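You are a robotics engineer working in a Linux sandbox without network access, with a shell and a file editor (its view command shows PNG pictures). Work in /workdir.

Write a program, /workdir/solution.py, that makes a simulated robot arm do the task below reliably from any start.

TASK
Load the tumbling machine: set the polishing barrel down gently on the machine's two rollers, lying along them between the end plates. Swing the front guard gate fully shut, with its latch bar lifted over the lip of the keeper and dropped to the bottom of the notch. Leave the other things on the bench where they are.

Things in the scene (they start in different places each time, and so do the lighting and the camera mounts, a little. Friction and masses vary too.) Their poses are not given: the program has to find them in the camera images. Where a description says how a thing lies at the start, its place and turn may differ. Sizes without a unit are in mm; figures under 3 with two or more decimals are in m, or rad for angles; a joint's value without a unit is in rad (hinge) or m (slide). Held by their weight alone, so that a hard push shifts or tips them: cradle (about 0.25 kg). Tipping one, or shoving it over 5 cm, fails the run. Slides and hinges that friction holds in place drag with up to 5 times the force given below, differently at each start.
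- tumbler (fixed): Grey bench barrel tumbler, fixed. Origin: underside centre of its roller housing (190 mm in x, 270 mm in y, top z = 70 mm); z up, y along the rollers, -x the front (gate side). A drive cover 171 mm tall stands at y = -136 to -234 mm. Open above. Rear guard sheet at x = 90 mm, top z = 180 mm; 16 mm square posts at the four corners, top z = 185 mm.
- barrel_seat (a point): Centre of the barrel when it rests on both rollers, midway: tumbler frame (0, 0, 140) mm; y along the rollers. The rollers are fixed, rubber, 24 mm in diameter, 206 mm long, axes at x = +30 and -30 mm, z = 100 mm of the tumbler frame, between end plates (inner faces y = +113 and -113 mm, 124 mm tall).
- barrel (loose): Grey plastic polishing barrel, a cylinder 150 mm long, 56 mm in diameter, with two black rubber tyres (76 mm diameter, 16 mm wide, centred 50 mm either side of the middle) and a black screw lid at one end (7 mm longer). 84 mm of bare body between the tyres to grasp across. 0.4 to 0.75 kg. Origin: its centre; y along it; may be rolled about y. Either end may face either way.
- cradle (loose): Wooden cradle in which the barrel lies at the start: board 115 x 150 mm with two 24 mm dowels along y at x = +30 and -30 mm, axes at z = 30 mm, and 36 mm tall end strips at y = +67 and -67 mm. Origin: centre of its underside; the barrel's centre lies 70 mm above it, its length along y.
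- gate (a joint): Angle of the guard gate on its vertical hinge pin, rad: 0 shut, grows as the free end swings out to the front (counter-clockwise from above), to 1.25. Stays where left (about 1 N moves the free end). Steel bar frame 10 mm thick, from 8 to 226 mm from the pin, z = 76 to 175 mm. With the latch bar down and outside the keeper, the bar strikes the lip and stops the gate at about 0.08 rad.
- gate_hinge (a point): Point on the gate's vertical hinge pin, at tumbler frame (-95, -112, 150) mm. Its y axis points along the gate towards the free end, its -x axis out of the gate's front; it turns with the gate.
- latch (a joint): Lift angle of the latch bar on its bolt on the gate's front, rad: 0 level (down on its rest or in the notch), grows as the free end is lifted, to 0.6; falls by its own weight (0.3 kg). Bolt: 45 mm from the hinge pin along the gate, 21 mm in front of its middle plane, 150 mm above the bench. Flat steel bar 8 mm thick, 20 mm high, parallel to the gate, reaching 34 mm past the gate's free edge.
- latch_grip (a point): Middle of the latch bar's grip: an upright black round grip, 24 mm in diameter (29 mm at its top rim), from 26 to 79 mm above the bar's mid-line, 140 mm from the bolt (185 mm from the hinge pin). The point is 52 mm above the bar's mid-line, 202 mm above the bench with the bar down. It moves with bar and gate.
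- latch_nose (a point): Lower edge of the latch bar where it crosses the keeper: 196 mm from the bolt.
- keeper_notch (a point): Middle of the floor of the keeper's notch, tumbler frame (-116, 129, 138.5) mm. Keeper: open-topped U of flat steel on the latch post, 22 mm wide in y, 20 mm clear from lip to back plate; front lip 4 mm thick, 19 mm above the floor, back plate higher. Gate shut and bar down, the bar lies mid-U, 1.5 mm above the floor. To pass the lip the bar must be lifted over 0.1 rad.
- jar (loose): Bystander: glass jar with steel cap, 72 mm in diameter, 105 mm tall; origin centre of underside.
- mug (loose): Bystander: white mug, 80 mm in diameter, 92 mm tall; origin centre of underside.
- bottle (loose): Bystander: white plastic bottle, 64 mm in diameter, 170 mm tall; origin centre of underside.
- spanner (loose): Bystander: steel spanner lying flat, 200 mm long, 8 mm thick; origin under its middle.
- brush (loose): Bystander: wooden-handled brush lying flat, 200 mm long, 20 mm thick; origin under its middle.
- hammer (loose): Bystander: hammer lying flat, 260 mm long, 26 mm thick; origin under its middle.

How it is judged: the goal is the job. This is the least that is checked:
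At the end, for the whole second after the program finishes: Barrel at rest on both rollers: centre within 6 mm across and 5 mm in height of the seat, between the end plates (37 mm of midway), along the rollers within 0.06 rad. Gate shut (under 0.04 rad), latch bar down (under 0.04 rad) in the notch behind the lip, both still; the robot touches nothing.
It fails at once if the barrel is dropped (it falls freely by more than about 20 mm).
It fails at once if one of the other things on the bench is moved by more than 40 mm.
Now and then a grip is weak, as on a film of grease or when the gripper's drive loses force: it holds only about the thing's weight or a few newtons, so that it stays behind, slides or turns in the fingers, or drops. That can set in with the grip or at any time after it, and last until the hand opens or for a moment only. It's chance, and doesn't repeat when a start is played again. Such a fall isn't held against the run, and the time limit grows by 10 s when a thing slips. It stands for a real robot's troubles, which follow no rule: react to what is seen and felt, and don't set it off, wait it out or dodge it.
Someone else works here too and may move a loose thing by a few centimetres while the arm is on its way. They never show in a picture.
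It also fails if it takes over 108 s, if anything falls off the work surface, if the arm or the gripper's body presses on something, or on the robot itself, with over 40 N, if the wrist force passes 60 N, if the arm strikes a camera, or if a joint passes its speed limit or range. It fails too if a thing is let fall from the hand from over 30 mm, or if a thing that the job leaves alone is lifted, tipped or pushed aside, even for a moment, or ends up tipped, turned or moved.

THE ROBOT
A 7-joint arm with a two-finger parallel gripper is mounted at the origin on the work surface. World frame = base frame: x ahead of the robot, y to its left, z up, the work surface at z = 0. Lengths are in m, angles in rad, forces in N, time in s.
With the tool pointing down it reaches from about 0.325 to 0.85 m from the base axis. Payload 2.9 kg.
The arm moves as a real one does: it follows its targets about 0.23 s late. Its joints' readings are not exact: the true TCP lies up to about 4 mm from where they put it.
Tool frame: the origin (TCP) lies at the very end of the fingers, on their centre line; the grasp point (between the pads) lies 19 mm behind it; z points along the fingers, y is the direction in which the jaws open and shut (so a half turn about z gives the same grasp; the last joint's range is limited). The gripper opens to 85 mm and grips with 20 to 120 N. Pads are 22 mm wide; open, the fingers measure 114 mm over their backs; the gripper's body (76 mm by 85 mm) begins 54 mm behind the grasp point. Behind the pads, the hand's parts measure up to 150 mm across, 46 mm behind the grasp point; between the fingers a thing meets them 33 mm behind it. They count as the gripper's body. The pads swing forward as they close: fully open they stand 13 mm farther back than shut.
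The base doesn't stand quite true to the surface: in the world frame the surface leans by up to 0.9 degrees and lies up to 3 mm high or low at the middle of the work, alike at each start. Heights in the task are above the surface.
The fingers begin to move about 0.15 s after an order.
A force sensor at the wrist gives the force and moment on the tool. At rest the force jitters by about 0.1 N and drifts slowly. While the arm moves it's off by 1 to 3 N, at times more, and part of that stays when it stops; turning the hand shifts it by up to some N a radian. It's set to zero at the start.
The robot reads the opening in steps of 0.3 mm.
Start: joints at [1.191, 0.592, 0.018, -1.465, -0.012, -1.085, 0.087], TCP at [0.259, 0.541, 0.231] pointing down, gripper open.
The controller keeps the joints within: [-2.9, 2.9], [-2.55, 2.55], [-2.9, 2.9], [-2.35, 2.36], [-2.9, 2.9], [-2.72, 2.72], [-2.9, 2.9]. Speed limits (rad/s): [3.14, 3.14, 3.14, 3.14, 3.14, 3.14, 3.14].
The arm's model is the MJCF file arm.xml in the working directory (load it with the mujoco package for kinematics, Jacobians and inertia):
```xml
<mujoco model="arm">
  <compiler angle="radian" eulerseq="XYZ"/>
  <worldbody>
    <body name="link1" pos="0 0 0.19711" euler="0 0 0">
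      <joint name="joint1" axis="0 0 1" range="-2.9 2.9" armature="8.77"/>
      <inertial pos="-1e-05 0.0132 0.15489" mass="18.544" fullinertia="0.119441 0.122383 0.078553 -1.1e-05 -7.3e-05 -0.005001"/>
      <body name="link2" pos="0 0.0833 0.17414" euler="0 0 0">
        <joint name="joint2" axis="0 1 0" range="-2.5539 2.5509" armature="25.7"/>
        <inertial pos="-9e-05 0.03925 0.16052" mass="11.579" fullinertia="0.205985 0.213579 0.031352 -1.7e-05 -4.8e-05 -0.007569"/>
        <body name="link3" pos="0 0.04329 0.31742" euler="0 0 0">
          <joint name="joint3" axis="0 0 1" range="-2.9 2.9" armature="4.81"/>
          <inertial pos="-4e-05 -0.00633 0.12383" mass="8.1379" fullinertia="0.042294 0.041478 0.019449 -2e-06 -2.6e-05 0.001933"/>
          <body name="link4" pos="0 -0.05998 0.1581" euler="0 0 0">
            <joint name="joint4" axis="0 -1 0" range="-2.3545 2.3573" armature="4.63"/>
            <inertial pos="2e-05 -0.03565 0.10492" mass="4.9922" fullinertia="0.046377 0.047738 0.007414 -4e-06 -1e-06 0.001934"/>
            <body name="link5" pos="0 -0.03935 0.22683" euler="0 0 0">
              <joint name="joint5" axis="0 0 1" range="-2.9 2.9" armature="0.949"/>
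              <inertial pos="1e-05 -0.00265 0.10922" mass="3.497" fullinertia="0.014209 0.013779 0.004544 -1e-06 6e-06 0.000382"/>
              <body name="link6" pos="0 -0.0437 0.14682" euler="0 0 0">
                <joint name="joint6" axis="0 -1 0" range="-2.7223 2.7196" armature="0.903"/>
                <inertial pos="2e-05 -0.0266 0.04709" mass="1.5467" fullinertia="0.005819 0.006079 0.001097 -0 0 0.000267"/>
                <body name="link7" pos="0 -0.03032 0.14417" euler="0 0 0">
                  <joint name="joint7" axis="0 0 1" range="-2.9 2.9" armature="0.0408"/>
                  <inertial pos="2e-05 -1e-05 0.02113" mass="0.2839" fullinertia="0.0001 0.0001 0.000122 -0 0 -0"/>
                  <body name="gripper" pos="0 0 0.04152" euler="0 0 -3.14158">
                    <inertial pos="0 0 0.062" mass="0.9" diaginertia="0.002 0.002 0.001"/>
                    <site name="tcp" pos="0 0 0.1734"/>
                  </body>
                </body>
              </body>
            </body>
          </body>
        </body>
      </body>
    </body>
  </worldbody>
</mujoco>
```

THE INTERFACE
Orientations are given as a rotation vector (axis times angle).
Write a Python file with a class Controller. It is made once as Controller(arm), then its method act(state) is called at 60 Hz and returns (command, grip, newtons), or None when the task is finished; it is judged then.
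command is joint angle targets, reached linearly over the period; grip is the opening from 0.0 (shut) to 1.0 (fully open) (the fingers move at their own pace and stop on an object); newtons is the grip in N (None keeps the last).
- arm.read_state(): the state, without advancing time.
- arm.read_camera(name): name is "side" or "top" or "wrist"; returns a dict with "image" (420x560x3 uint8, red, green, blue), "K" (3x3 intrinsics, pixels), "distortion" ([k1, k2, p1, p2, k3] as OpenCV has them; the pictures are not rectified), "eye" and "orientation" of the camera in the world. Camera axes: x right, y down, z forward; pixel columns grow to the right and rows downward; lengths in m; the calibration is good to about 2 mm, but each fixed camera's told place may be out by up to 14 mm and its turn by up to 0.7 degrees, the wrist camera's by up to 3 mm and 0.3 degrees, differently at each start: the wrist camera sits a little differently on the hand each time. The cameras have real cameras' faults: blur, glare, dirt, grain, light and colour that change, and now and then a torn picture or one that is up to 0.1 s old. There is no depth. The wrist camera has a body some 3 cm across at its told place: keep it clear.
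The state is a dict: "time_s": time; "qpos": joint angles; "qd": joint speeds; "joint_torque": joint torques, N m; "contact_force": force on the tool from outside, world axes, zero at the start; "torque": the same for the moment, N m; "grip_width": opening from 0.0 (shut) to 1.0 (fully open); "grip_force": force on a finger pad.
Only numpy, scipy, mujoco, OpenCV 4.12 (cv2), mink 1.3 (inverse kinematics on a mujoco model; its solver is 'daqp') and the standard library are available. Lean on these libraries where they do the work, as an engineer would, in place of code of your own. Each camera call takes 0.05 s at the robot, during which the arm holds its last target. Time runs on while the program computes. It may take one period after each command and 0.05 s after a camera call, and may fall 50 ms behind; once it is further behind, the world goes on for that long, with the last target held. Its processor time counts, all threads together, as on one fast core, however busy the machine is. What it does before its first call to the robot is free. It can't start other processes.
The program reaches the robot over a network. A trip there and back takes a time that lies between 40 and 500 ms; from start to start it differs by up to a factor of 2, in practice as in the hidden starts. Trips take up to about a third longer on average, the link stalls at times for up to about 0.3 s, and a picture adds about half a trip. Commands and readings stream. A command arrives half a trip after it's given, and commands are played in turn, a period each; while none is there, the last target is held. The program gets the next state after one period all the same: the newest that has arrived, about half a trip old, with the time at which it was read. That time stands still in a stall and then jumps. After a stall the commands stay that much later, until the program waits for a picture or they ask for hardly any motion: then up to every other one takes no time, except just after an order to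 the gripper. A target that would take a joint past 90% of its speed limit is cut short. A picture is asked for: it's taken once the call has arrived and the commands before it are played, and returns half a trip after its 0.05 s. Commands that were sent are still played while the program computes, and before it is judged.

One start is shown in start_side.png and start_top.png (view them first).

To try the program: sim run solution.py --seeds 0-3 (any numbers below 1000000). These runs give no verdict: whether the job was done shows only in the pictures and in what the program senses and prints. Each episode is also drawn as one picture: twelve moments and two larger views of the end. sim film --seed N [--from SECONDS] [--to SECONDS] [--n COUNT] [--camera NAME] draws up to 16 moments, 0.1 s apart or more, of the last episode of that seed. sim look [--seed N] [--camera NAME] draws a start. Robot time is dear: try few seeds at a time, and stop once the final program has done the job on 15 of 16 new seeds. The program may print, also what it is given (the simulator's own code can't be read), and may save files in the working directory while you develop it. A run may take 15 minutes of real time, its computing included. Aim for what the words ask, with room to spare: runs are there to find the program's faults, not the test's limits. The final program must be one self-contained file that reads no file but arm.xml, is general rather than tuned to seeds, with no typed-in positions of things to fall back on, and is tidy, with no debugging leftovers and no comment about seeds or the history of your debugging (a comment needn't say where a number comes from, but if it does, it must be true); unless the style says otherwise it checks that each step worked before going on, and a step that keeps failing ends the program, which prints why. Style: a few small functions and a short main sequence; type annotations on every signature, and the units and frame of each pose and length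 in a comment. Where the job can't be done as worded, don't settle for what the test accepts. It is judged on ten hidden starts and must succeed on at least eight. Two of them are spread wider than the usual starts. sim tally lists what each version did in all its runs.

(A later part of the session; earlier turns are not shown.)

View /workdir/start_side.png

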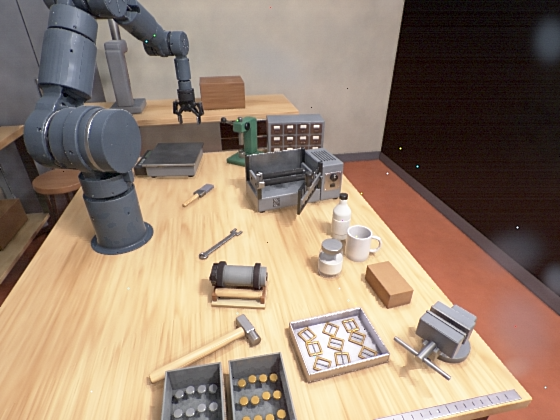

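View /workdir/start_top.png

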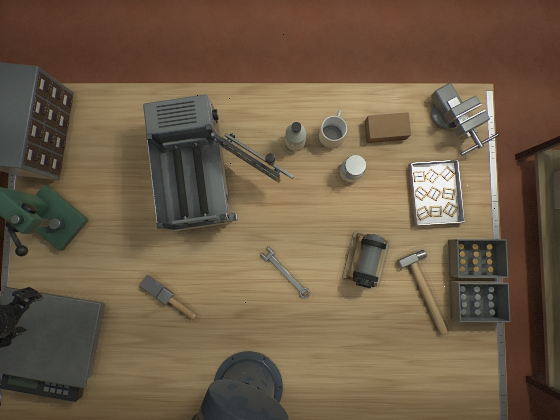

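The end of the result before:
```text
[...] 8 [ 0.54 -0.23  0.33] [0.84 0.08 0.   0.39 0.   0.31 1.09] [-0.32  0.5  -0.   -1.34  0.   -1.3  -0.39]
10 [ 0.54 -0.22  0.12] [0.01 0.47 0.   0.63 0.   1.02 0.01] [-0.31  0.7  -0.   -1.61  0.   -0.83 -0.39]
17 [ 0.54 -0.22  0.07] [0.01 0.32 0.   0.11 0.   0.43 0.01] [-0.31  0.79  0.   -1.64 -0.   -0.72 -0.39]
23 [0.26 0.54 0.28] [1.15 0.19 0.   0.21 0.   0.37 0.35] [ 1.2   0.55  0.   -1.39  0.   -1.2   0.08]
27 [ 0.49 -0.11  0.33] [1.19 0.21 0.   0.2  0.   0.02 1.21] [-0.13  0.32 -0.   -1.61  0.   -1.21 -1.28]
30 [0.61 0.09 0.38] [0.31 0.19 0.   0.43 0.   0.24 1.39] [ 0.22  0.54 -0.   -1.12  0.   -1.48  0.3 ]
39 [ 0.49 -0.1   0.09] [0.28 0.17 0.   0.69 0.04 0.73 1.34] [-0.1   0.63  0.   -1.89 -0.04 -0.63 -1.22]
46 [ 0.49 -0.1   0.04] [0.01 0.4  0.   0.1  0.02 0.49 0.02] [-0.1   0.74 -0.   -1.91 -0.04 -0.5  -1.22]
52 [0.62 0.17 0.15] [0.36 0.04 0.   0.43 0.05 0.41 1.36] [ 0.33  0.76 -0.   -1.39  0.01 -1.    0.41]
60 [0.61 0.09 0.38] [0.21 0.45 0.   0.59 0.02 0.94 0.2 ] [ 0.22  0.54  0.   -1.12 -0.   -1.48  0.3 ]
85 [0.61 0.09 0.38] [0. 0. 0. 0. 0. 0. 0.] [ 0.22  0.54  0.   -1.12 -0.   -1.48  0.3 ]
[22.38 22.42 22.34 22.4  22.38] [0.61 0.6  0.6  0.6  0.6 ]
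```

```bash
cd /workdir; python - <<'E'
s=open('ctl.py').read()
s=s.replace("np.linalg.norm(turn) / 0.9","np.linalg.norm(turn) / 0.7").replace("self.gate_reached() < -0.05","self.gate_reached() < -0.065").replace("self.lead(GATE, -0.1,","self.lead(GATE, -0.12,")
s=s.replace('''        if (yield from self.confirm_barrel(guess)):
            return
''','''        if (yield from self.confirm_barrel(guess)):
            return
        self.astray |= guess is not None
''')
s=s.replace('''        yield from hand.move((seat + tool @ ([0, 0, BARREL_DEPTH] - slide) + 0.011 * UP, tool), 0.04, self.barrel_lost)
        self.check_barrel_held()
        touched = yield from self.touch_down(0.02)''','''        gap = 0.011 + abs(slide[2]) + 0.05 * abs(turn)  # m; a barrel that has shifted is known less well
        yield from hand.move((seat + tool @ ([0, 0, BARREL_DEPTH] - slide) + gap * UP, tool), 0.04, self.barrel_lost)
        self.check_barrel_held()
        touched = yield from self.touch_down(2 * gap)''')
s=s.replace("r = yield from self.lead(LATCH, LATCH_LET_GO","yield from self.lead(LATCH, LATCH_LET_GO")
s=''.join(l for l in s.splitlines(True) if '# DEV' not in l)
v=open('vis.py').read()
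head='''"""Load a barrel tumbler: set the barrel on the rollers, then shut and latch the guard gate.

Things are found by fitting the edges of a 3-D model to the pictures, roughly with the top camera and closely with
the wrist camera. Contacts are made slowly and felt at the wrist. Each step is checked, and repeated if it failed.
"""
'''
open('solution.py','w').write(head+v+s)
E
awk 'length>120{print FILENAME": "FNR": "length}' solution.py; cat -n solution.py | sed -n 1,330p
```

```bash
cd /workdir; cat -n solution.py | sed -n '331,$p'
```

```text
solution.py: 188: 121
solution.py: 324: 122
solution.py: 397: 123
solution.py: 410: 122
solution.py: 562: 123
solution.py: 568: 129
solution.py: 595: 123
solution.py: 610: 123
solution.py: 649: 132
solution.py: 660: 125
solution.py: 723: 122
solution.py: 752: 130
solution.py: 753: 131
solution.py: 763: 124
solution.py: 783: 134
solution.py: 786: 139
     1	"""Load a barrel tumbler: set the barrel on the rollers, then shut and latch the guard gate.
     2	
     3	Things are found by fitting the edges of a 3-D model to the pictures, roughly with the top camera and closely with
     4	the wrist camera. Contacts are made slowly and felt at the wrist. Each step is checked, and repeated if it failed.
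     5	"""
     6	from __future__ import annotations
     7	
     8	import itertools
     9	from typing import Any, Callable, Generator, Sequence
    10	
    11	import cv2
    12	import mink
    13	import mujoco
    14	import numpy as np
    15	from scipy import fft
    16	from scipy.spatial.transform import Rotation
    17	
    18	Array = np.ndarray
    19	cv2.setNumThreads(1)
    20	REACH = 0.85  # m from the base axis
    21	
    22	# ---------------------------------------------------------------- scene model
    23	
    24	
    25	def box(x0: float, x1: float, y0: float, y1: float, z0: float, z1: float) -> str:
    26	    """MJCF for a box between the given bounds (mm, frame of its body)."""
    27	    return (f'<geom type="box" pos="{(x0 + x1) / 2e3} {(y0 + y1) / 2e3} {(z0 + z1) / 2e3}" '
    28	            f'size="{(x1 - x0) / 2e3} {(y1 - y0) / 2e3} {(z1 - z0) / 2e3}"/>')
    29	
    30	
    31	def rod(radius: float, *ends: float) -> str:
    32	    """MJCF for a cylinder between two points (mm, frame of its body)."""
    33	    return f'<geom type="cylinder" size="{radius / 1e3}" fromto="{" ".join(str(e / 1e3) for e in ends)}"/>'
    34	
    35	
    36	PLACE = """<joint type="slide" axis="1 0 0"/><joint type="slide" axis="0 1 0"/><joint type="slide" axis="0 0 1"/>
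    37	           <joint axis="0 0 1"/><joint axis="1 0 0"/>"""
    38	SCENE = mujoco.MjModel.from_xml_string(f"""
    39	<mujoco><worldbody>
    40	  <body name="tumbler">{PLACE}<joint axis="0 1 0"/>
    41	    {box(-95, 95, -135, 135, 0, 69)} {box(-95, 95, -234, -136, 0, 171)} {box(89, 90.5, -121, 121, 70, 180)}
    42	    {box(-64.5, 64.5, 113.5, 122.5, 70, 124)} {box(-64.5, 64.5, -122.5, -113.5, 70, 124)}
    43	    {box(-102.5, -87.5, 122, 136.5, 70, 184.5)} {box(-92.5, -77.5, -136.5, -121.5, 70, 184.5)}
    44	    {box(76.5, 91, 121, 135.5, 70, 184.5)} {box(76.5, 91, -136.5, -121, 70, 184.5)}
    45	    {rod(12, 30, -103, 100, 30, 103, 100)} {rod(12, -30, -103, 100, -30, 103, 100)}
    46	    {box(-130, -126, 118, 140, 136, 157.5)} {box(-126, -106, 118, 140, 136, 138.5)}
    47	    <site name="seat" pos="0 0 0.14"/>
    48	    <body name="gate" pos="-0.095 -0.112 0"><joint axis="0 0 1"/>
    49	      {box(-4.5, 4.5, 8, 226, 167, 174.5)} {box(-4.5, 4.5, 8, 226, 76.5, 86)}
    50	      {box(-4.5, 4.5, 8, 17, 86, 167)} {box(-4.5, 4.5, 217, 226, 86, 167)}
    51	      <body name="latch" pos="-0.021 0.045 0.15"><joint axis="1 0 0"/>
    52	        {box(-3.7, 3.7, -15, 215, -9.5, 9.5)} {rod(12, 0, 140, 26, 0, 140, 73)} {rod(14.5, 0, 140, 73, 0, 140, 79)}
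    53	        <site name="grip" pos="0 0.14 0.052"/>
    54	      </body>
    55	    </body>
    56	  </body>
    57	  <body name="barrel">{PLACE}
    58	    {rod(28, 0, -42.5, 0, 0, 42.5, 0)} {rod(37, 0, 42.5, 0, 0, 57.5, 0)} {rod(37, 0, -42.5, 0, 0, -57.5, 0)}
    59	    {rod(28, 0, 57.5, 0, 0, 75, 0)} {rod(28, 0, -57.5, 0, 0, -75, 0)}
    60	    <site name="barrel"/>
    61	  </body>
    62	  <!-- The space swept by fingers, links, body, camera and barrel along the tool's z, with 3 mm to spare. -->
    63	  <body name="passage" mocap="true" pos="0 0 -9">
    64	    {box(-14, 14, 25, 60, -300, -2)} {box(-14, 14, -60, -25, -300, -2)} {box(-22, 22, -78, 78, -300, -50)}
    65	    {box(-41, 41, -46, 46, -300, -70)} {box(0, 92, -15, 25, -300, -122)} {box(-82, 82, -38, 38, -300, -25)}
    66	  </body>
    67	</worldbody></mujoco>""")
    68	# A scene pose is SCENE's joint vector: position (m, world), then turns (rad), of the tumbler and of the barrel.
    69	TX, TY, TZ, TYAW, TPITCH, TROLL, GATE, LATCH, BX, BY, BZ, BYAW, BPITCH = range(13)
    70	TUMBLER, LEAF, BAR, BARREL, PASSAGE = range(1, 6)  # body numbers
    71	_DATA = mujoco.MjData(SCENE)
    72	
    73	
    74	def posed(pose: Array) -> mujoco.MjData:
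    75	    """The scene's frames for a scene pose; valid until the next call."""
    76	    _DATA.qpos[:] = pose
    77	    mujoco.mj_kinematics(SCENE, _DATA)
    78	    return _DATA
    79	
    80	
    81	def changed(pose: Array, changes: dict[int, float]) -> Array:
    82	    """A copy of a scene pose with some entries replaced."""
    83	    pose = pose.copy()
    84	    pose[list(changes)] = list(changes.values())
    85	    return pose
    86	
    87	
    88	def site(pose: Array, name: str) -> tuple[Array, Array]:
    89	    """Position (m, world) and axes (columns, world) of a named point of the scene."""
    90	    point = posed(pose).site(name)
    91	    return point.xpos.copy(), point.xmat.reshape(3, 3).copy()
    92	
    93	
    94	def way_is_clear(pose: Array, position: Array, tool: Array) -> bool:
    95	    """Whether the hand misses the machine on its way along its z to a tool pose (m, world)."""
    96	    data = mujoco.MjData(SCENE)
    97	    data.qpos[:], data.mocap_pos[0] = pose, position
    98	    data.mocap_quat[0] = Rotation.from_matrix(tool).as_quat(scalar_first=True)
    99	    mujoco.mj_kinematics(SCENE, data)
   100	    machine = np.flatnonzero(np.isin(SCENE.geom_bodyid, [TUMBLER, LEAF, BAR]))
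   101	    pairs = itertools.product(machine, np.flatnonzero(SCENE.geom_bodyid == PASSAGE))
   102	    return all(mujoco.mj_geomDistance(SCENE, data, a, b, 0.001, None) >= 0 for a, b in pairs)
   103	
   104	
   105	# ---------------------------------------------------------------- vision
   106	
   107	
   108	class View:
   109	    """One picture with its calibration, as log brightness and log colour, which lighting changes little."""
   110	
   111	    def __init__(self, shot: dict[str, Any], opening: float | None = None) -> None:
   112	        self.K, self.distortion = shot["K"], shot["distortion"]
   113	        self.opening = opening  # m between the fingers, if they hide part of the picture
   114	        self.eye = np.array(shot["eye"])  # m, world
   115	        self.axes = Rotation.from_rotvec(shot["orientation"]).as_matrix()
   116	        rgb = cv2.GaussianBlur(shot["image"].astype(np.float32), (0, 0), 0.9)
   117	        floor = 0.12 * float(np.median(rgb)) + 3
   118	        red, _, blue = cv2.split(np.log(rgb + 2 * floor))
   119	        self.tones = cv2.merge([np.log(rgb.mean(axis=2) + floor), 1.5 * (red - blue)])
   120	        self.slopes = np.dstack([cv2.Sobel(self.tones, cv2.CV_32F, *d, scale=1 / 8) for d in ((1, 0), (0, 1))])
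   121	        self.wood = max(0.15, float(np.percentile(self.tones[::4, ::4, 1], 65)))  # the bench's colour
   122	        self.grain = 0.012 + 1.5 * float(np.median(np.linalg.norm(self.slopes, axis=2)))
   123	
   124	    def project(self, points: Array) -> Array:
   125	        """Pixels of points (m, world)."""
   126	        local = (points - self.eye) @ self.axes
   127	        flat = local[..., :2] / np.maximum(local[..., 2:], 1e-3)
   128	        r2 = np.minimum((flat ** 2).sum(axis=-1, keepdims=True), 1.5)
   129	        k1, k2, _, _, k3 = self.distortion  # the tangential terms stay well under a pixel
   130	        return flat * (1 + r2 * (k1 + r2 * (k2 + r2 * k3))) * self.K[[0, 1], [0, 1]] + self.K[:2, 2]
   131	
   132	    def shows(self, pixels: Array) -> Array:
   133	        """Which pixels lie in the picture and clear of the fingers."""
   134	        u, v = pixels[..., 0], pixels[..., 1]
   135	        inside = (u > 3) & (u < 556) & (v > 3) & (v < 416)
   136	        return inside if self.opening is None else inside & ((v < 270) | (abs(u - 267) < 1400 * self.opening - 8))
   137	
   138	    def edge(self, pixels: Array, normals: Array) -> Array:
   139	        """Strength of the edge across `normals` at a 2-D array of pixels, in units of the picture's grain."""
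   140	        slopes = cv2.remap(self.slopes, pixels.astype(np.float32), None, cv2.INTER_LINEAR)
   141	        du, dv, nu, nv = slopes[..., :2], slopes[..., 2:], normals[..., :1], normals[..., 1:]
   142	        across, along = np.linalg.norm(du * nu + dv * nv, axis=-1), np.linalg.norm(du * nv - dv * nu, axis=-1)
   143	        return np.maximum(across - along, 0) / self.grain
   144	
   145	
   146	def geom_edges(geom: int, eye: Array, step: float) -> tuple[Array, Array]:
   147	    """Points `step` apart on a shape's edges seen from `eye`, and their directions (m, the shape's frame)."""
   148	    size, lines, points, tangents = SCENE.geom_size[geom], [], [], []
   149	    if SCENE.geom_type[geom] == mujoco.mjtGeom.mjGEOM_BOX:
   150	        for axis, a, b in itertools.product(range(3), (-1, 1), (-1, 1)):
   151	            signs = np.roll([0, a, b], axis)
   152	            if np.any(signs * eye > size):
   153	                lines.append((signs * size, np.eye(3)[axis], size[axis]))
   154	    else:
   155	        radius, half = size[:2]
   156	        bearing, spread = np.arctan2(eye[1], eye[0]), np.arccos(min(1, radius / np.hypot(*eye[:2])))
   157	        for angle in (bearing - spread, bearing + spread):
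   158	            lines.append((radius * np.array([np.cos(angle), np.sin(angle), 0]), np.eye(3)[2], half))
   159	        angles = np.arange(0, 2 * np.pi, step / radius)
   160	        for z in (-half, half):
   161	            points.append(np.c_[radius * np.cos(angles), radius * np.sin(angles), np.full(len(angles), z)])
   162	            tangents.append(np.c_[-np.sin(angles), np.cos(angles), 0 * angles])
   163	    for middle, direction, half in lines:
   164	        count = int(2 * half / step)
   165	        points.append(middle + np.outer((np.arange(count) - (count - 1) / 2) * step, direction))
   166	        tangents.append(np.tile(direction, (count, 1)))
   167	    return np.vstack(points), np.vstack(tangents)
   168	
   169	
   170	class Outline:
   171	    """The edges of some bodies that a view shows at a scene pose, as points fixed to those bodies."""
   172	
   173	    def __init__(self, view: View, pose: Array, bodies: Sequence[int], step: float) -> None:
   174	        data, parts = posed(pose), []
   175	        for geom in np.flatnonzero(np.isin(SCENE.geom_bodyid, bodies)):
   176	            centre, axes = data.geom_xpos[geom], data.geom_xmat[geom].reshape(3, 3)
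   177	            points, tangents = geom_edges(geom, (view.eye - centre) @ axes, step)
   178	            parts.append((points @ axes.T + centre, tangents @ axes.T, np.full(len(points), SCENE.geom_bodyid[geom])))
   179	        points, tangents, body = (np.concatenate(part) for part in zip(*parts))
   180	        pixels, reach = view.project(points), np.linalg.norm(points - view.eye, axis=1)
   181	        hit, free = np.zeros(len(points), np.int32), np.zeros(len(points))
   182	        rays = ((points - view.eye) / reach[:, None]).ravel()
   183	        mujoco.mj_multiRay(SCENE, data, view.eye, rays, None, True, -1, hit, free, None, len(points), 10.0)
   184	        seen = view.shows(pixels) & ((hit < 0) | (free > reach - 0.001))
   185	        along = (view.project(points + 1e-3 * tangents) - pixels)[seen]
   186	        self.view, self.body = view, body[seen]
   187	        self.normals = along[:, ::-1] * [1, -1] / (np.linalg.norm(along, axis=1, keepdims=True) + 1e-9)
   188	        self.local = np.einsum("nji,nj->ni", data.xmat[self.body].reshape(-1, 3, 3), points[seen] - data.xpos[self.body])
   189	
   190	    def pixels(self, pose: Array) -> Array:
   191	        """Where the points show at another scene pose."""
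   192	        data = posed(pose)
   193	        turned = np.einsum("nij,nj->ni", data.xmat[self.body].reshape(-1, 3, 3), self.local)
   194	        return self.view.project(turned + data.xpos[self.body])
   195	
   196	    def support(self, pixels: Array) -> Array:
   197	        """For each row of pixels, how well (0 to 1) the picture has edges there."""
   198	        if len(self.body) < 10:
   199	            return np.zeros(len(pixels))
   200	        strength = self.view.edge(pixels, self.normals)
   201	        return (strength / (strength + 1)).mean(axis=1)
   202	
   203	
   204	def support(view: View, pose: Array, bodies: Sequence[int], enough: int = 200) -> float:
   205	    """How well (0 to 1) a picture bears out some bodies' edges; marked down if under `enough` edge points show."""
   206	    outline = Outline(view, pose, bodies, 0.005)
   207	    return float(outline.support(outline.pixels(pose)[None])[0]) * min(1.0, len(outline.body) / enough)
   208	
   209	
   210	def sweep(view: View, pose: Array, bodies: Sequence[int], offsets: dict[int, Array]) -> Array:
   211	    """The best-supported scene pose on a grid of small offsets (m, rad) to some of its entries."""
   212	    outline = Outline(view, pose, bodies, 0.012 if TUMBLER in bodies else 0.006)
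   213	    base = outline.pixels(pose)
   214	    shifts = [np.array([outline.pixels(changed(pose, {i: pose[i] + d})) - base for d in offsets[i]], np.float32)
   215	              for i in offsets]
   216	    pixels = base.astype(np.float32)
   217	    for shift in shifts:
   218	        pixels = pixels[..., None, :, :] + shift
   219	    best = np.argmax(outline.support(pixels.reshape(int(np.prod(pixels.shape[:-2])), len(base), 2)))
   220	    steps = np.unravel_index(best, pixels.shape[:-2])
   221	    return changed(pose, {i: pose[i] + offsets[i][step] for i, step in zip(offsets, steps)})
   222	
   223	
   224	def refine(view: View, pose: Array, bodies: Sequence[int], leeway: dict[int, float]) -> Array:
   225	    """Pull the model's edges on to the picture's by robust least squares; `leeway` (m, rad) is each entry's prior."""
   226	    start, free, stiffness = pose, list(leeway), 3 / np.array(list(leeway.values()))
   227	    for reach in (6, 4, 3, 2.5):  # pixels
   228	        outline = Outline(view, pose, bodies, 0.005)
   229	        if not len(outline.body):
   230	            break
   231	        pixels, normals, shifts = outline.pixels(pose), outline.normals, span(reach, 0.25)
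   232	        strength = view.edge(pixels[:, None] + shifts[:, None] * normals[:, None], normals[:, None])
   233	        inner = strength[:, 1:-1]
   234	        merit = ((inner >= strength[:, :-2]) & (inner > strength[:, 2:])) * inner / (inner + 1)
   235	        best = np.argmax(merit * np.exp(-(shifts[1:-1] / reach) ** 2), axis=1)
   236	        gap, weight, step = shifts[1:-1][best], merit[np.arange(len(best)), best] ** 2, np.zeros(len(free))
   237	        nudged = np.array([outline.pixels(changed(pose, {i: pose[i] + 1e-4})) for i in free])
   238	        jacobian = ((nudged - pixels) * normals).sum(axis=2).T / 1e-4
   239	        for _ in range(6):
   240	            weighted = jacobian.T * (weight / (1 + ((gap - jacobian @ step) / (0.35 * reach)) ** 2))
   241	            step = np.linalg.solve(weighted @ jacobian + np.diag(stiffness ** 2),
   242	                                   weighted @ gap + stiffness ** 2 * (start - pose)[free])
   243	        pose = changed(pose, dict(zip(free, pose[free] + step)))
   244	    return pose
   245	
   246	
   247	# Patches of a thing seen from above: (greyness weight, brightness weight, x0, x1, y0, y1 in mm of its frame).
   248	TUMBLER_LOOK = np.array([(1, 0, -90, 90, -230, 125), (-0.3, 0, 125, 150, -230, 130), (-0.3, 0, -150, -120, -230, 130),
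   249	                (-0.4, 0, -90, 90, 155, 180), (0, -0.3, 20, 40, -100, 100), (0, -0.3, -40, -20, -100, 100),
   250	                (0, 0.2, -12, 12, -100, 100), (0, 0.2, -75, -48, -100, 100), (0, 0.2, -80, 80, -225, -150)])
   251	BARREL_LOOK = np.array([(0.8, 0, -24, 24, -58, 58), (-0.4, 0, 34, 60, -38, 38), (-0.4, 0, -60, -34, -38, 38),
   252	               (0, -0.5, -34, 34, 43, 57), (0, -0.5, -34, 34, -57, -43), (0, 0.6, -20, 20, -36, 36),
   253	               (0, 0.2, 42, 60, -60, 60), (0, 0.2, -60, -42, -60, 60)])
   254	
   255	
   256	def candidates(view: View, look: Array, centre: Array, radius: float, cell: float, yaws: Array,
   257	               count: int) -> list[tuple[float, float, float]]:
   258	    """The likeliest (x, y, yaw) (m, rad, world) of a thing in reach, level with `centre` and within `radius` of it."""
   259	    half = int(np.hypot(abs(look[:, 2:4]).max(), abs(look[:, 4:]).max()) / 1e3 / cell) + 1
   260	    x, y = np.meshgrid(*(c + span(radius + half * cell, cell) for c in centre[:2]), indexing="ij")
   261	    ahead = x[:, 0] > -half * cell
   262	    x, y = x[ahead], y[ahead]
   263	    pixels = view.project(np.dstack([x, y, np.full_like(x, centre[2])])).astype(np.float32)
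   264	    tones = cv2.remap(view.tones, pixels, None, cv2.INTER_LINEAR, borderMode=cv2.BORDER_REPLICATE)
   265	    grey = np.clip(1.4 * (1 - tones[..., 1] / view.wood), 0, 1)
   266	    shape = [fft.next_fast_len(n, real=True) for n in x.shape]
   267	    spectra = fft.rfft2(np.array([grey, tones[..., 0]]), shape)
   268	    a, b = np.mgrid[-half:half + 1, -half:half + 1] * cell * 1e3
   269	    scores = []
   270	    for yaw in yaws:
   271	        u, v = a * np.cos(yaw) + b * np.sin(yaw), b * np.cos(yaw) - a * np.sin(yaw)
   272	        masks = np.array([(u >= x0) & (u <= x1) & (v >= y0) & (v <= y1) for x0, x1, y0, y1 in look[:, 2:]])
   273	        kernels = np.tensordot(look[:, :2].T, masks / masks.sum(axis=(1, 2), keepdims=True), 1).astype(np.float32)
   274	        match = fft.irfft2((spectra * fft.rfft2(kernels, shape).conj()).sum(axis=0), shape)
   275	        scores.append(np.roll(match, (half, half), axis=(0, 1))[:x.shape[0], :x.shape[1]])
   276	    allowed = (np.hypot(x - centre[0], y - centre[1]) < radius) & (np.hypot(x, y) > 0.26) & (x > 0) & view.shows(pixels)
   277	    scores = np.array(scores)
   278	    best, found = np.where(allowed, scores.max(axis=0), -9), []
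   279	    for _ in range(count):
   280	        i, j = np.unravel_index(np.argmax(best), best.shape)
   281	        found.append((x[i, j], y[i, j], yaws[np.argmax(scores[:, i, j])]))
   282	        best[np.hypot(x - x[i, j], y - y[i, j]) < 0.04] = -9
   283	    return found
   284	
   285	
   286	def span(limit: float, step: float) -> Array:
   287	    """Offsets from -limit to limit."""
   288	    return np.arange(-limit, limit + step / 2, step)
   289	
   290	
   291	def find_gate(view: View, pose: Array) -> Array:
   292	    """The scene pose with the gate at the angle, out of its whole range, that the picture supports best."""
   293	    tries = [sweep(view, changed(pose, {GATE: angle, LATCH: 0}), [LEAF, BAR], {GATE: span(0.09, 0.006)})
   294	             for angle in np.arange(0.06, 1.3, 0.16)]
   295	    return max(tries, key=lambda p: support(view, p, [LEAF, BAR]))
   296	
   297	
   298	def spot_tumbler(top: View, pose: Array) -> Array:
   299	    """Find the tumbler roughly in the top picture."""
   300	    tries = []
   301	    for x, y, yaw in candidates(top, TUMBLER_LOOK, np.array([0, 0, 0.11]), REACH, 0.01, span(np.pi, np.pi / 24), 2):
   302	        guess = sweep(top, changed(pose, {TX: x, TY: y, TYAW: yaw}), [TUMBLER],
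   303	                      {TX: span(0.018, 0.003), TY: span(0.018, 0.003), TYAW: span(0.1, 0.025)})
   304	        tries.append(refine(top, guess, [TUMBLER], {TX: 0.02, TY: 0.02, TYAW: 0.1}))
   305	    return max(tries, key=lambda p: support(top, p, [TUMBLER]))
   306	
   307	
   308	def spot_barrel(view: View, pose: Array) -> list[Array]:
   309	    """Rough places of things that look like the barrel, anywhere in a picture from high above."""
   310	    found = candidates(view, BARREL_LOOK, np.array([0, 0, 0.08]), REACH, 0.005, span(np.pi / 2, np.pi / 16)[1:], 8)
   311	    return [refine(view, changed(pose, {BX: x, BY: y, BZ: 0.06, BYAW: yaw, BPITCH: 0}), [BARREL],
   312	                   {BX: 0.02, BY: 0.02, BZ: 0.02, BYAW: 0.2}) for x, y, yaw in found]
   313	
   314	
   315	def fit_barrel(view: View, guesses: Sequence[Array], may_slope: bool) -> Array:
   316	    """Fit the barrel in a wrist picture, from guesses of which one is good to about a centimetre."""
   317	    tries = []
   318	    for guess in guesses:
   319	        step = np.linalg.norm(guess[BX:BYAW] - view.eye) / 110  # m: about four pixels
   320	        offsets = {BX: span(3 * step, step), BY: span(3 * step, step), BZ: span(0.012, 0.004), BYAW: span(0.05, 0.05)}
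   321	        tries.append(sweep(view, guess, [BARREL], offsets))
   322	    pose = max(tries, key=lambda p: support(view, p, [BARREL], 100))
   323	    for _ in range(2):
   324	        pose = refine(view, pose, [BARREL], {BX: 0.01, BY: 0.01, BZ: 0.01, BYAW: 0.1, BPITCH: 0.1 if may_slope else 1e-4})
   325	    return pose
   326	
   327	
   328	def sloped(pose: Array) -> list[Array]:
   329	    """Copies of a scene pose with the barrel's length sloping to either side."""
   330	    return [changed(pose, {BPITCH: pose[BPITCH] + slope}) for slope in span(0.3, 0.1)]
```

```text
   331	
   332	
   333	def find_barrel(view: View, pose: Array, heights: Sequence[float], may_slope: bool) -> Array:
   334	    """The barrel in a wrist picture, within 9 cm of the guess and with its centre near one of `heights` (m, world)."""
   335	    guesses = [pose]
   336	    for z in heights:
   337	        centre = np.array([pose[BX], pose[BY], z + 0.02])
   338	        for x, y, yaw in candidates(view, BARREL_LOOK, centre, 0.09, 0.004, span(np.pi / 2, np.pi / 24)[1:], 1):
   339	            guesses.append(changed(pose, {BX: x, BY: y, BZ: z, BYAW: yaw, BPITCH: 0}))
   340	    pose = fit_barrel(view, guesses, may_slope)
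   341	    return fit_barrel(view, sloped(pose), True) if may_slope else pose
   342	
   343	
   344	# ---------------------------------------------------------------- arm and gripper
   345	
   346	Pose = tuple[Array, Array]  # position (m, world) and axes (columns, world)
   347	Command = tuple[Array, float, float]
   348	Steps = Generator[Command, None, Any]  # yields one command a period
   349	PERIOD = 1 / 60  # s
   350	FULL_OPENING = 0.085  # m
   351	UP = np.array([0.0, 0.0, 1.0])
   352	
   353	
   354	class Setback(Exception):
   355	    """A step did not work; the message says why."""
   356	
   357	
   358	class Hopeless(Exception):
   359	    """The task cannot go on; the message says why."""
   360	
   361	
   362	class Hand:
   363	    """Moves the TCP along paths, works the fingers and takes pictures."""
   364	
   365	    def __init__(self, arm: Any) -> None:
   366	        model = mujoco.MjModel.from_xml_path("arm.xml")
   367	        self.arm, self.state = arm, {}
   368	        self.target, self.reading = mink.Configuration(model), mink.Configuration(model)
   369	        self.tcp_task = mink.FrameTask("tcp", "site", position_cost=1.0, orientation_cost=1.0)
   370	        self.elbow_task = mink.PostureTask(model, cost=[0, 0, 0.03, 0, 0, 0, 0])
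   371	        self.elbow_task.set_target(np.zeros(model.nq))
   372	        self.limits = [mink.ConfigurationLimit(model, min_distance_from_limits=0.03),
   373	                       mink.VelocityLimit(model, {model.joint(i).name: 2.2 for i in range(model.njnt)})]
   374	        self.opening, self.newtons = 1.0, 40.0
   375	
   376	    @property
   377	    def force(self) -> Array:
   378	        """Force on the tool (N, world)."""
   379	        return np.asarray(self.state["contact_force"])
   380	
   381	    @property
   382	    def width(self) -> float:
   383	        """Gap between the pads (m)."""
   384	        return self.state["grip_width"] * FULL_OPENING
   385	
   386	    def pose(self, measured: bool = False) -> Pose:
   387	        """The TCP's commanded pose, or its last measured one."""
   388	        if measured:
   389	            self.reading.update(np.asarray(self.state["qpos"]))
   390	        frame = (self.reading if measured else self.target).get_transform_frame_to_world("tcp", "site")
   391	        return frame.translation().copy(), frame.rotation().as_matrix()
   392	
   393	    def command(self, pose: Pose | None = None) -> Command:
   394	        """This period's command: on to `pose`, or hold."""
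   395	        if pose is not None:
   396	            self.tcp_task.set_target(mink.SE3.from_rotation_and_translation(mink.SO3.from_matrix(pose[1]), pose[0]))
   397	            speeds = mink.solve_ik(self.target, [self.tcp_task, self.elbow_task], PERIOD, "daqp", 1e-4, limits=self.limits)
   398	            self.target.integrate_inplace(speeds, PERIOD)
   399	        return self.target.q.copy(), self.opening, self.newtons
   400	
   401	    def follow(self, path: Callable[[float], Pose], seconds: float, stop: Callable[[], bool] | None = None,
   402	               steady: bool = False) -> Steps:
   403	        """Run `path` from 0 to 1, eased or at a steady pace. Returns whether `stop` cut it short."""
   404	        for u in np.linspace(0, 1, int(seconds / PERIOD) + 2)[1:]:
   405	            if stop and stop():
   406	                return True
   407	            yield self.command(path(u if steady else u ** 3 * (10 - 15 * u + 6 * u * u)))
   408	        return False
   409	
   410	    def move(self, goal: Pose, speed: float = 0.3, stop: Callable[[], bool] | None = None, steady: bool = False) -> Steps:
   411	        """Go to `goal` at a mean `speed` (m/s), curving round the base. Returns whether `stop` cut it short."""
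   412	        start, axes = self.pose()
   413	        ends = np.array([[np.hypot(p[0], p[1]), np.arctan2(p[1], p[0]), p[2]] for p in (start, goal[0])])
   414	        swing = Rotation.from_rotvec((ends[1, 1] - ends[0, 1]) * UP)
   415	        turn = (swing.inv() * Rotation.from_matrix(goal[1] @ axes.T)).as_rotvec()
   416	
   417	        def path(u: float) -> Pose:
   418	            radius, bearing, z = ends[0] + u * (ends[1] - ends[0])
   419	            turned = Rotation.from_rotvec((bearing - ends[0, 1]) * UP) * Rotation.from_rotvec(u * turn)
   420	            return np.array([radius * np.cos(bearing), radius * np.sin(bearing), z]), turned.as_matrix() @ axes
   421	
   422	        seconds = max(np.linalg.norm(goal[0] - start) / speed, np.linalg.norm(turn) / 0.7) + (0 if steady else 0.35)
   423	        return (yield from self.follow(path, seconds, stop, steady))
   424	
   425	    def shifted(self, offset: Array) -> Pose:
   426	        """The commanded pose moved by `offset` (m, world)."""
   427	        position, axes = self.pose()
   428	        return position + offset, axes
   429	
   430	    def wait(self, done: Callable[[], bool], timeout: float) -> Steps:
   431	        """Hold still until `done`, for at most `timeout` (s). Returns whether it came true."""
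   432	        for _ in range(int(timeout / PERIOD)):
   433	            if done():
   434	                return True
   435	            yield self.command()
   436	        return False
   437	
   438	    def pause(self, seconds: float) -> Steps:
   439	        """Hold still. Returns the mean force (N, world) meanwhile."""
   440	        forces = []
   441	        for _ in range(int(seconds / PERIOD)):
   442	            forces.append(self.force)
   443	            yield self.command()
   444	        return np.mean(forces, axis=0)
   445	
   446	    def settle(self) -> Steps:
   447	        """Wait until the readings show the arm at its target. Returns the force (N, world) at rest."""
   448	        yield from self.wait(lambda: np.abs(self.state["qpos"] - self.target.q).max() < 0.003, 1.5)
   449	        return (yield from self.pause(0.15))
   450	
   451	    def close(self, newtons: float) -> Steps:
   452	        """Shut the fingers on whatever is between them."""
   453	        self.opening, self.newtons = 0.0, newtons
   454	        yield from self.wait(lambda: self.state["grip_force"] > 0.6 * newtons or self.width < 0.01, 2.5)
   455	        yield from self.pause(0.25)
   456	
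   457	    def open(self) -> Steps:
   458	        """Open the fingers fully."""
   459	        self.opening = 1.0
   460	        if not (yield from self.wait(lambda: self.width > 0.08, 3.0)):
   461	            raise Hopeless("the fingers did not open")
   462	
   463	    def look(self) -> Steps:
   464	        """Come to rest and return a wrist picture."""
   465	        yield from self.pause(0.45)
   466	        return View(self.arm.read_camera("wrist"), self.width)
   467	
   468	
   469	def hand_over(axes: Array, position: Array) -> Array:
   470	    """Tool axes pointing down a thing's z with the jaws across its y, the camera on the side away from the base."""
   471	    along = axes[:, 1] * (1 if axes[:2, 1] @ position[:2] > 0 else -1)
   472	    return np.column_stack([along, np.cross(-axes[:, 2], along), -axes[:, 2]])
   473	
   474	
   475	def viewpoint(position: Array, axes: Array) -> Pose:
   476	    """An upright tool pose near `position` (m, world), turned like a thing's `axes` and well within reach."""
   477	    radius, yaw = np.hypot(*position[:2]), np.arctan2(-axes[0, 1], axes[1, 1])
   478	    scale = np.clip(radius, 0.34, 0.82 - 0.27 * position[2]) / radius
   479	    return position * [scale, scale, 1], hand_over(Rotation.from_rotvec(yaw * UP).as_matrix(), position)
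   480	
   481	
   482	# ---------------------------------------------------------------- the job
   483	
   484	CLEAR_HEIGHT = 0.28  # m, world: a TCP here keeps the hand and a held barrel above the latch grip
   485	BARREL_DEPTH = 0.016  # m behind the TCP at which the barrel's axis is held
   486	GRIP_DEPTH = 0.017  # m behind the TCP at which the latch grip's middle is held
   487	GATE_AJAR = 0.13  # rad: the lowered bar is still clear of the keeper's lip
   488	LATCH_LIFT = 0.2  # rad
   489	LATCH_LET_GO = 0.035  # rad: deep in the notch; the bar falls the last millimetres by its own weight
   490	GRIP_RADIUS = 0.185  # m from the hinge pin
   491	LIFT_DIRECTION = np.array([0, -0.47, 0.88])  # latch frame: how the grip's rim moves as the bar is lifted
   492	RESTING_HEIGHTS = (0.035, 0.065, 0.11, 0.14)  # m: the barrel's centre on the bench, cradle, housing or rollers
   493	SEEN = 0.37  # least edge support at which a fit is believed
   494	TUMBLER_LEEWAY = {TX: 0.02, TY: 0.02, TZ: 0.01, TYAW: 0.1, TPITCH: 0.01, TROLL: 0.01, GATE: 0.1}  # m, rad
   495	
   496	
   497	def seat_error(scene: Array) -> Array:
   498	    """The barrel's offset from its seat: across, along and above it (m, tumbler frame), and its skew (rad)."""
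   499	    (seat, axes), (centre, lie) = site(scene, "seat"), site(scene, "barrel")
   500	    return np.append((centre - seat) @ axes, np.arccos(min(1.0, abs(axes[:, 1] @ lie[:, 1]))))
   501	
   502	
   503	def is_seated(scene: Array) -> bool:
   504	    """Whether the barrel lies on both rollers, as far as a picture from above can tell."""
   505	    return bool(np.all(np.abs(seat_error(scene)) < [0.005, 0.03, 0.012, 0.05]))
   506	
   507	
   508	def is_latched(scene: Array) -> bool:
   509	    """Whether the gate is shut with the bar down, which leaves the bar no place but the notch."""
   510	    return bool(scene[GATE] < 0.028 and scene[LATCH] < 0.035)
   511	
   512	
   513	def on_seat(scene: Array) -> Array:
   514	    """The scene pose with the barrel put on its seat."""
   515	    x, y, z = site(scene, "seat")[0]
   516	    return changed(scene, {BX: x, BY: y, BZ: z, BYAW: scene[TYAW], BPITCH: 0})
   517	
   518	
   519	class Job:
   520	    """The steps of the task, sharing the hand and the latest scene pose."""
   521	
   522	    def __init__(self, hand: Hand) -> None:
   523	        self.hand, self.scene = hand, changed(np.zeros(SCENE.nq), {BZ: -1.0})
   524	        self.parking = hand.shifted((CLEAR_HEIGHT - hand.pose()[0][2]) * UP)  # out of the top camera's way
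   525	        self.last_seen: Array | None = None  # scene pose with the barrel where it is thought to be
   526	        self.astray = False  # whether the barrel has left the cradle, and so may lie at any height and slope
   527	        self.inspected = False  # whether the gate has been left alone since it was last measured
   528	
   529	    def note(self, text: str) -> None:
   530	        """Print a line of progress."""
   531	        print(f"{self.hand.state['time_s']:5.1f} s  {text}")
   532	
   533	    def rise(self, stop: Callable[[], bool] | None = None) -> Steps:
   534	        """Back out along the fingers to the height at which the hand can travel."""
   535	        position, tool = self.hand.pose()
   536	        height = CLEAR_HEIGHT - position[2]
   537	        if height > 0.005:
   538	            yield from self.hand.move(self.hand.shifted(height * tool[:, 2] / tool[2, 2]), 0.2, stop)
   539	
   540	    def top_view(self) -> Steps:
   541	        """Return a top picture, taken with the arm out of the way."""
   542	        if np.linalg.norm(self.hand.pose()[0] - self.parking[0]) > 0.1:
   543	            yield from self.hand.move(self.parking, 0.4)
   544	            yield from self.hand.pause(0.3)
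   545	        return View(self.hand.arm.read_camera("top"))
   546	
   547	    def likeliest_barrel(self, view: View) -> Array | None:
   548	        """The scene pose with the barrel where a picture from high above shows it, if it does."""
   549	        best = max(spot_barrel(view, self.scene), key=lambda p: support(view, p, [BARREL]))
   550	        return best if support(view, best, [BARREL]) > SEEN else None
   551	
   552	    def survey(self) -> Steps:
   553	        """Find the tumbler and the barrel from above, then measure the tumbler with the wrist camera."""
   554	        top = yield from self.top_view()
   555	        self.scene = spot_tumbler(top, self.scene)
   556	        if support(top, self.scene, [TUMBLER]) < 0.25:
   557	            raise Setback("the top camera does not show the tumbler")
   558	        self.last_seen = self.likeliest_barrel(top)
   559	        yield from self.inspect(0.036)
   560	
   561	    def inspect(self, doubt: float = 0.006) -> Steps:
   562	        """Measure tumbler, gate and latch from above, the tumbler's place being known to `doubt` (m). Returns the view."""
   563	        seat, axes = site(self.scene, "seat")
   564	        yield from self.rise()
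   565	        yield from self.hand.move(viewpoint(seat + axes @ [-0.075, 0, 0.25], axes))
   566	        for _ in range(3):
   567	            view = yield from self.hand.look()
   568	            scene = sweep(view, self.scene, [TUMBLER], {TX: span(doubt, 0.003), TY: span(doubt, 0.003), TYAW: span(0.03, 0.015)})
   569	            scene = find_gate(view, refine(view, scene, [TUMBLER], TUMBLER_LEEWAY))
   570	            scene = sweep(view, scene, [LEAF, BAR], {GATE: span(0.01, 0.005), LATCH: np.array([0, 0.09])})
   571	            scene = refine(view, scene, [TUMBLER, LEAF, BAR], TUMBLER_LEEWAY | {LATCH: 0.02})
   572	            if min(support(view, scene, [TUMBLER]), support(view, scene, [LEAF, BAR])) > SEEN:
   573	                self.scene, self.inspected = scene, True
   574	                return view
   575	        raise Setback("the wrist camera does not show the tumbler and its gate clearly")
   576	
   577	    def sight_barrel(self, heights: Sequence[float]) -> Steps:
   578	        """Look for the barrel near its supposed place and one of `heights` (m, world). Returns whether it shows."""
   579	        view = yield from self.hand.look()
   580	        scene = find_barrel(view, self.scene, heights, self.astray)
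   581	        if support(view, scene, [BARREL]) < SEEN:
   582	            return False
   583	        self.scene = self.last_seen = scene
   584	        return True
   585	
   586	    def confirm_barrel(self, guess: Array | None) -> Steps:
   587	        """Return whether the wrist camera finds the barrel near where the scene pose `guess` has it."""
   588	        if guess is None:
   589	            return False
   590	        self.scene = np.append(self.scene[:BX], guess[BX:])
   591	        yield from self.hand.move(viewpoint(np.append(guess[BX:BZ], 0.33), site(guess, "barrel")[1]))
< truncated lines 262-272 >
...earing in span(1.05, 0.7)[::-1]:
   603	            turn = Rotation.from_rotvec(bearing * UP).as_matrix()
   604	            yield from self.hand.move((turn @ [0.52, 0, 0.44], turn @ np.diag([1, -1, -1])))
   605	            if (yield from self.confirm_barrel(self.likeliest_barrel((yield from self.hand.look())))):
   606	                return
   607	        raise Setback("the barrel is nowhere to be seen")
   608	
   609	    def barrel_grasp(self, back: float = 0.0) -> Pose:
   610	        """The tool pose `back` (m) short of grasping the barrel, leaning about its length if the machine is in the way."""
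   611	        centre, axes = site(self.scene, "barrel")
   612	        for lean in (0, 0.15, -0.15, 0.3, -0.3, 0.45, -0.45):
   613	            tool = hand_over(axes, centre) @ Rotation.from_rotvec([lean, 0, 0]).as_matrix()
   614	            if way_is_clear(self.scene, centre + BARREL_DEPTH * tool[:, 2], tool):
   615	                return centre + (BARREL_DEPTH - back) * tool[:, 2], tool
   616	        raise Hopeless("the barrel lies too close to the machine for the hand to reach it")
   617	
   618	    def approach(self, goal: Pose, speed: float) -> Steps:
   619	        """Move to `goal` at a mean `speed` (m/s), raising a setback if the hand meets anything."""
   620	        hand, free = self.hand, self.hand.force
   621	        if (yield from hand.move(goal, speed, lambda: np.linalg.norm(hand.force - free) > 10)):
   622	            yield from hand.move(hand.pose(measured=True), 0.3, steady=True)
   623	            raise Setback("the hand met something on its way")
   624	
   625	    def close_in(self) -> Steps:
   626	        """Come to just over the barrel, looking again until it stays put: someone may shift it meanwhile."""
   627	        if self.astray:
   628	            yield from self.inspect()  # the fall may have swung the gate
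   629	            position, tool = self.barrel_grasp()
   630	            yield from self.hand.move((position + (0.33 - position[2]) * tool[:, 2] / tool[2, 2], tool))
   631	        for _ in range(3):
   632	            before = self.scene[BX:BYAW]
   633	            yield from self.approach(self.barrel_grasp(0.076), 0.05 if self.astray else 0.25)
   634	            if not (yield from self.sight_barrel([self.scene[BZ]])):
   635	                break
   636	            if np.linalg.norm(self.scene[BX:BYAW] - before) < 0.015:
   637	                return
   638	            self.note("the barrel has been moved")
   639	        raise Setback("the barrel is not clear from close by")
   640	
   641	    def barrel_lost(self) -> bool:
   642	        """Whether the fingers stand at anything but the barrel's diameter."""
   643	        return abs(self.hand.width - 0.055) > 0.006
   644	
   645	    def barrel_in_hand(self) -> Steps:
   646	        """Return how far the held barrel has slid (m, tool frame) and turned (rad about the tool's y)."""
   647	        view, (position, tool) = (yield from self.hand.look()), self.hand.pose()
   648	        x, y, z = position - BARREL_DEPTH * tool[:, 2]
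   649	        guess = changed(self.scene, {BX: x, BY: y, BZ: z, BYAW: np.arctan2(-tool[0, 0], tool[1, 0]), BPITCH: np.arcsin(tool[2, 0])})
   650	        scene = fit_barrel(view, sloped(guess), True)
   651	        slide, turn = (scene - guess)[BX:BYAW] @ tool * [1, 0, 1], (scene - guess)[BPITCH]
   652	        if support(view, scene, [BARREL], 100) < SEEN or (np.linalg.norm(slide) < 0.005 and abs(turn) < 0.07):
   653	            return np.zeros(3), 0.0
   654	        return slide, turn
   655	
   656	    def touch_down(self, depth: float) -> Steps:
   657	        """Lower slowly by up to `depth` (m) until something takes the load. Returns whether it did."""
   658	        hand = self.hand
   659	        rest = yield from hand.settle()
   660	        touched = yield from hand.move(hand.shifted(-depth * UP), 0.0035, lambda: hand.force[2] > rest[2] + 2.5, steady=True)
   661	        if touched:
   662	            yield from hand.move(hand.pose(measured=True), 0.05, steady=True)
   663	        return touched
   664	
   665	    def pick_barrel(self) -> Steps:
   666	        """Grasp the barrel across its middle and lift it a little; put it back if it does not come along."""
   667	        hand = self.hand
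   668	        yield from hand.move(self.barrel_grasp(0.066), 0.1)
   669	        yield from self.approach(self.barrel_grasp(), 0.025 if self.astray else 0.05)
   670	        empty = yield from hand.settle()
   671	        yield from hand.close(40)
   672	        if self.barrel_lost():
   673	            raise Setback(f"the fingers closed to {hand.width * 1e3:.0f} mm, not on the barrel's body")
   674	        yield from hand.move(hand.shifted(0.016 * UP), 0.05)
   675	        weight = (empty - (yield from hand.settle()))[2]
   676	        if self.barrel_lost() or weight < 2:
   677	            raise Setback("the barrel stayed behind")
   678	        slide, turn = yield from self.barrel_in_hand()
   679	        if slide[2] > 0.007 or abs(turn) > 0.12 or hand.state["grip_force"] < 0.6 * hand.newtons:
   680	            yield from self.touch_down(0.016)
   681	            raise Setback("the grip on the barrel is weak")
   682	        self.note(f"barrel lifted, {weight:.1f} N")
   683	
   684	    def check_barrel_held(self) -> None:
   685	        """Raise a setback if the barrel has left the fingers, and note where to look for it first."""
   686	        if not self.barrel_lost():
   687	            return
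   688	        self.astray, place = True, self.hand.pose(measured=True)[0][:2]
   689	        near = [s for s in (self.scene, on_seat(self.scene)) if np.linalg.norm(s[BX:BZ] - place) < 0.08]
   690	        self.last_seen = near[0] if near else None
   691	        raise Setback("the barrel slipped out of the fingers")
   692	
   693	    def carry_barrel(self) -> Steps:
   694	        """Take the barrel over the gate to just above its seat."""
   695	        hand, (seat, axes) = self.hand, site(self.scene, "seat")
   696	        tool = hand_over(axes, seat)
   697	        yield from self.rise(self.barrel_lost)
   698	        yield from hand.move((seat * [1, 1, 0] + CLEAR_HEIGHT * UP, tool), 0.25, self.barrel_lost)
   699	        yield from hand.move((seat + 0.02 * UP, tool), 0.12, self.barrel_lost)
   700	        self.check_barrel_held()
   701	
   702	    def seat_barrel(self) -> Steps:
   703	        """Level the barrel, lower it until the rollers bear it, and let go."""
   704	        hand, seat = self.hand, site(self.scene, "seat")[0]
   705	        slide, turn = yield from self.barrel_in_hand()
   706	        tool = hand.pose()[1] @ Rotation.from_rotvec([0, -turn, 0]).as_matrix()
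   707	        gap = 0.011 + abs(slide[2]) + 0.05 * abs(turn)  # m; a barrel that has shifted is known less well
   708	        yield from hand.move((seat + tool @ ([0, 0, BARREL_DEPTH] - slide) + gap * UP, tool), 0.04, self.barrel_lost)
   709	        self.check_barrel_held()
   710	        touched = yield from self.touch_down(2 * gap)
   711	        yield from hand.open()
   712	        self.scene = self.last_seen = on_seat(self.scene)
   713	        self.astray = True
   714	        if not touched:
   715	            raise Setback("the rollers were not felt under the barrel")
   716	
   717	    def check_barrel(self, view: View) -> None:
   718	        """Raise a setback unless the view shows the barrel on both rollers."""
   719	        scene = fit_barrel(view, [self.scene], False)
   720	        if support(view, scene, [BARREL]) < SEEN or not is_seated(scene):
   721	            raise Setback("the barrel does not lie on both rollers")
   722	        across, along, _, skew = seat_error(scene)
   723	        self.note(f"barrel on the rollers: {across * 1e3:.1f} mm across, {along * 1e3:.1f} mm along, skew {skew:.3f} rad")
   724	        self.scene = scene
   725	
   726	    def load_barrel(self) -> Steps:
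   727	        """Get the barrel from wherever it is on to the rollers."""
   728	        yield from self.locate_barrel()
   729	        if not is_seated(self.scene):
   730	            yield from self.close_in()
   731	            yield from self.pick_barrel()
   732	            yield from self.carry_barrel()
   733	            yield from self.seat_barrel()
   734	        self.check_barrel((yield from self.inspect()))
   735	
   736	    def latch_pose(self) -> Pose:
   737	        """The tool pose round the latch grip as the scene has it, the jaws across the gate."""
   738	        (seat, shut), (position, axes) = site(self.scene, "seat"), site(self.scene, "grip")
   739	        tool = axes @ shut.T @ hand_over(shut, seat)
   740	        return position + GRIP_DEPTH * tool[:, 2], tool
   741	
   742	    def latch_force(self) -> tuple[float, float]:
   743	        """The forces (N) with which the grip holds the hand back from shutting the gate and from lowering the bar."""
   744	        force = self.hand.force @ site(self.scene, "grip")[1]
   745	        return -force[0], force @ LIFT_DIRECTION
   746	
   747	    def gate_reached(self) -> float:
   748	        """The gate's angle (rad) going by where the hand is measured to be; under load it lags its target."""
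   749	        lag = (self.hand.pose()[0] - self.hand.pose(measured=True)[0]) @ site(self.scene, "grip")[1][:, 0]
   750	        return self.scene[GATE] + lag / GRIP_RADIUS
   751	
   752	    def lead(self, joint: int, angle: float, speed: float, stop: Callable[[], bool] | None = None, steady: bool = False) -> Steps:
   753	        """Take the grip round the GATE or LATCH joint to `angle` (rad) at `speed` (rad/s). Returns whether `stop` cut it short."""
   754	        start = self.scene[joint]
   755	
   756	        def path(u: float) -> Pose:
   757	            self.scene = changed(self.scene, {joint: start + u * (angle - start)})
   758	            return self.latch_pose()
   759	
   760	        return (yield from self.hand.follow(path, abs(angle - start) / speed + (0 if steady else 0.4), stop, steady))
   761	
   762	    def swing_gate(self) -> Steps:
   763	        """Put the fingers loosely round the latch grip, so that it can find its own arc, and bring the gate nearly shut."""
   764	        hand, (position, tool) = self.hand, self.latch_pose()
   765	        yield from hand.move((position + 0.08 * UP, tool))
   766	        hand.opening, self.inspected = 0.7, False
   767	        yield from self.approach((position, tool), 0.06)
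   768	        if self.scene[GATE] > GATE_AJAR:
   769	            hand.opening = 0.44
   770	            free = yield from hand.pause(0.4)
   771	            if (yield from self.lead(GATE, GATE_AJAR, 0.3, lambda: np.linalg.norm(hand.force - free) > 20)):
   772	                raise Setback("the gate met something")
   773	        yield from hand.settle()
   774	
   775	    def check_latch_held(self) -> None:
   776	        """Raise a setback unless the fingers stand at the latch grip's diameter."""
   777	        if not 0.021 < self.hand.width < 0.033:
   778	            raise Setback("the fingers do not hold the latch grip")
   779	
   780	    def press_gate(self) -> Steps:
   781	        """Creep the gate past the lip and on until its stop is felt."""
   782	        rest = self.latch_force()[0]
   783	        yield from self.lead(GATE, -0.12, 0.035, lambda: self.latch_force()[0] > rest + 12 or self.gate_reached() < 0.04, steady=True)
   784	        if self.gate_reached() < 0.04:
   785	            drag = self.latch_force()[0]
   786	            yield from self.lead(GATE, -0.12, 0.022, lambda: self.latch_force()[0] > drag + 5 or self.gate_reached() < -0.065, steady=True)
   787	        yield from self.lead(GATE, (self.scene[GATE] + self.gate_reached()) / 2, 0.3, steady=True)  # ease the pressure
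   788	
   789	    def latch_gate(self) -> Steps:
   790	        """Lift the latch by its grip, press the gate on to its stop, lower the bar into the notch and let go."""
   791	        hand = self.hand
   792	        yield from hand.close(20)
   793	        self.check_latch_held()
   794	        width = hand.width
   795	        yield from self.lead(LATCH, LATCH_LIFT, 0.15)
   796	        yield from hand.pause(0.8)
   797	        slid = abs(hand.width - width) > 0.0013  # the grip's wider rim has come between the pads
   798	        if not slid:
   799	            yield from self.press_gate()
   800	        self.check_latch_held()
   801	        held = self.latch_force()[1]
   802	        yield from self.lead(LATCH, LATCH_LET_GO, 0.1, lambda: self.latch_force()[1] > held + 10)
   803	        yield from hand.settle()
   804	        if slid:
   805	            raise Setback("the latch grip slid in the fingers")
   806	        yield from hand.open()
   807	
   808	    def shut_gate(self) -> Steps:
   809	        """Shut and latch the gate, and check the result from above."""
   810	        if not self.inspected:
   811	            yield from self.inspect()
   812	        if not is_latched(self.scene):
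   813	            yield from self.swing_gate()
   814	            yield from self.latch_gate()
   815	            self.check_barrel((yield from self.inspect()))
   816	        report = f"gate at {self.scene[GATE]:.3f} rad, latch at {self.scene[LATCH]:.3f} rad"
   817	        if not is_latched(self.scene):
   818	            raise Setback(f"not latched: {report}")
   819	        self.note(f"latched: {report}")
   820	
   821	    def insist(self, step: Callable[[], Steps], tries: int) -> Steps:
   822	        """Run a step until it works, letting go and backing off after each setback."""
   823	        for _ in range(tries):
   824	            try:
   825	                return (yield from step())
   826	            except Setback as setback:
   827	                self.note(f"setback: {setback}")
   828	                yield from self.hand.open()
   829	                yield from self.rise()
   830	        raise Hopeless(f"{step.__name__} failed {tries} times")
   831	
   832	
   833	def main(hand: Hand) -> Steps:
   834	    """The whole task."""
   835	    hand.target.update(np.asarray(hand.state["qpos"]))
   836	    job = Job(hand)
   837	    try:
   838	        yield from job.insist(job.survey, 3)
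   839	        yield from job.insist(job.load_barrel, 5)
   840	        yield from job.insist(job.shut_gate, 3)
   841	        job.note("done")
   842	    except Hopeless as reason:
   843	        job.note(f"giving up: {reason}")
   844	
   845	
   846	class Controller:
   847	    """Plays the main sequence, one command a period."""
   848	
   849	    def __init__(self, arm: Any) -> None:
   850	        self.hand = Hand(arm)
   851	        self.steps = main(self.hand)
   852	
   853	    def act(self, state: dict[str, Any]) -> Command | None:
   854	        """The next command, or None once finished."""
   855	        self.hand.state = state
   856	        return next(self.steps, None)
```

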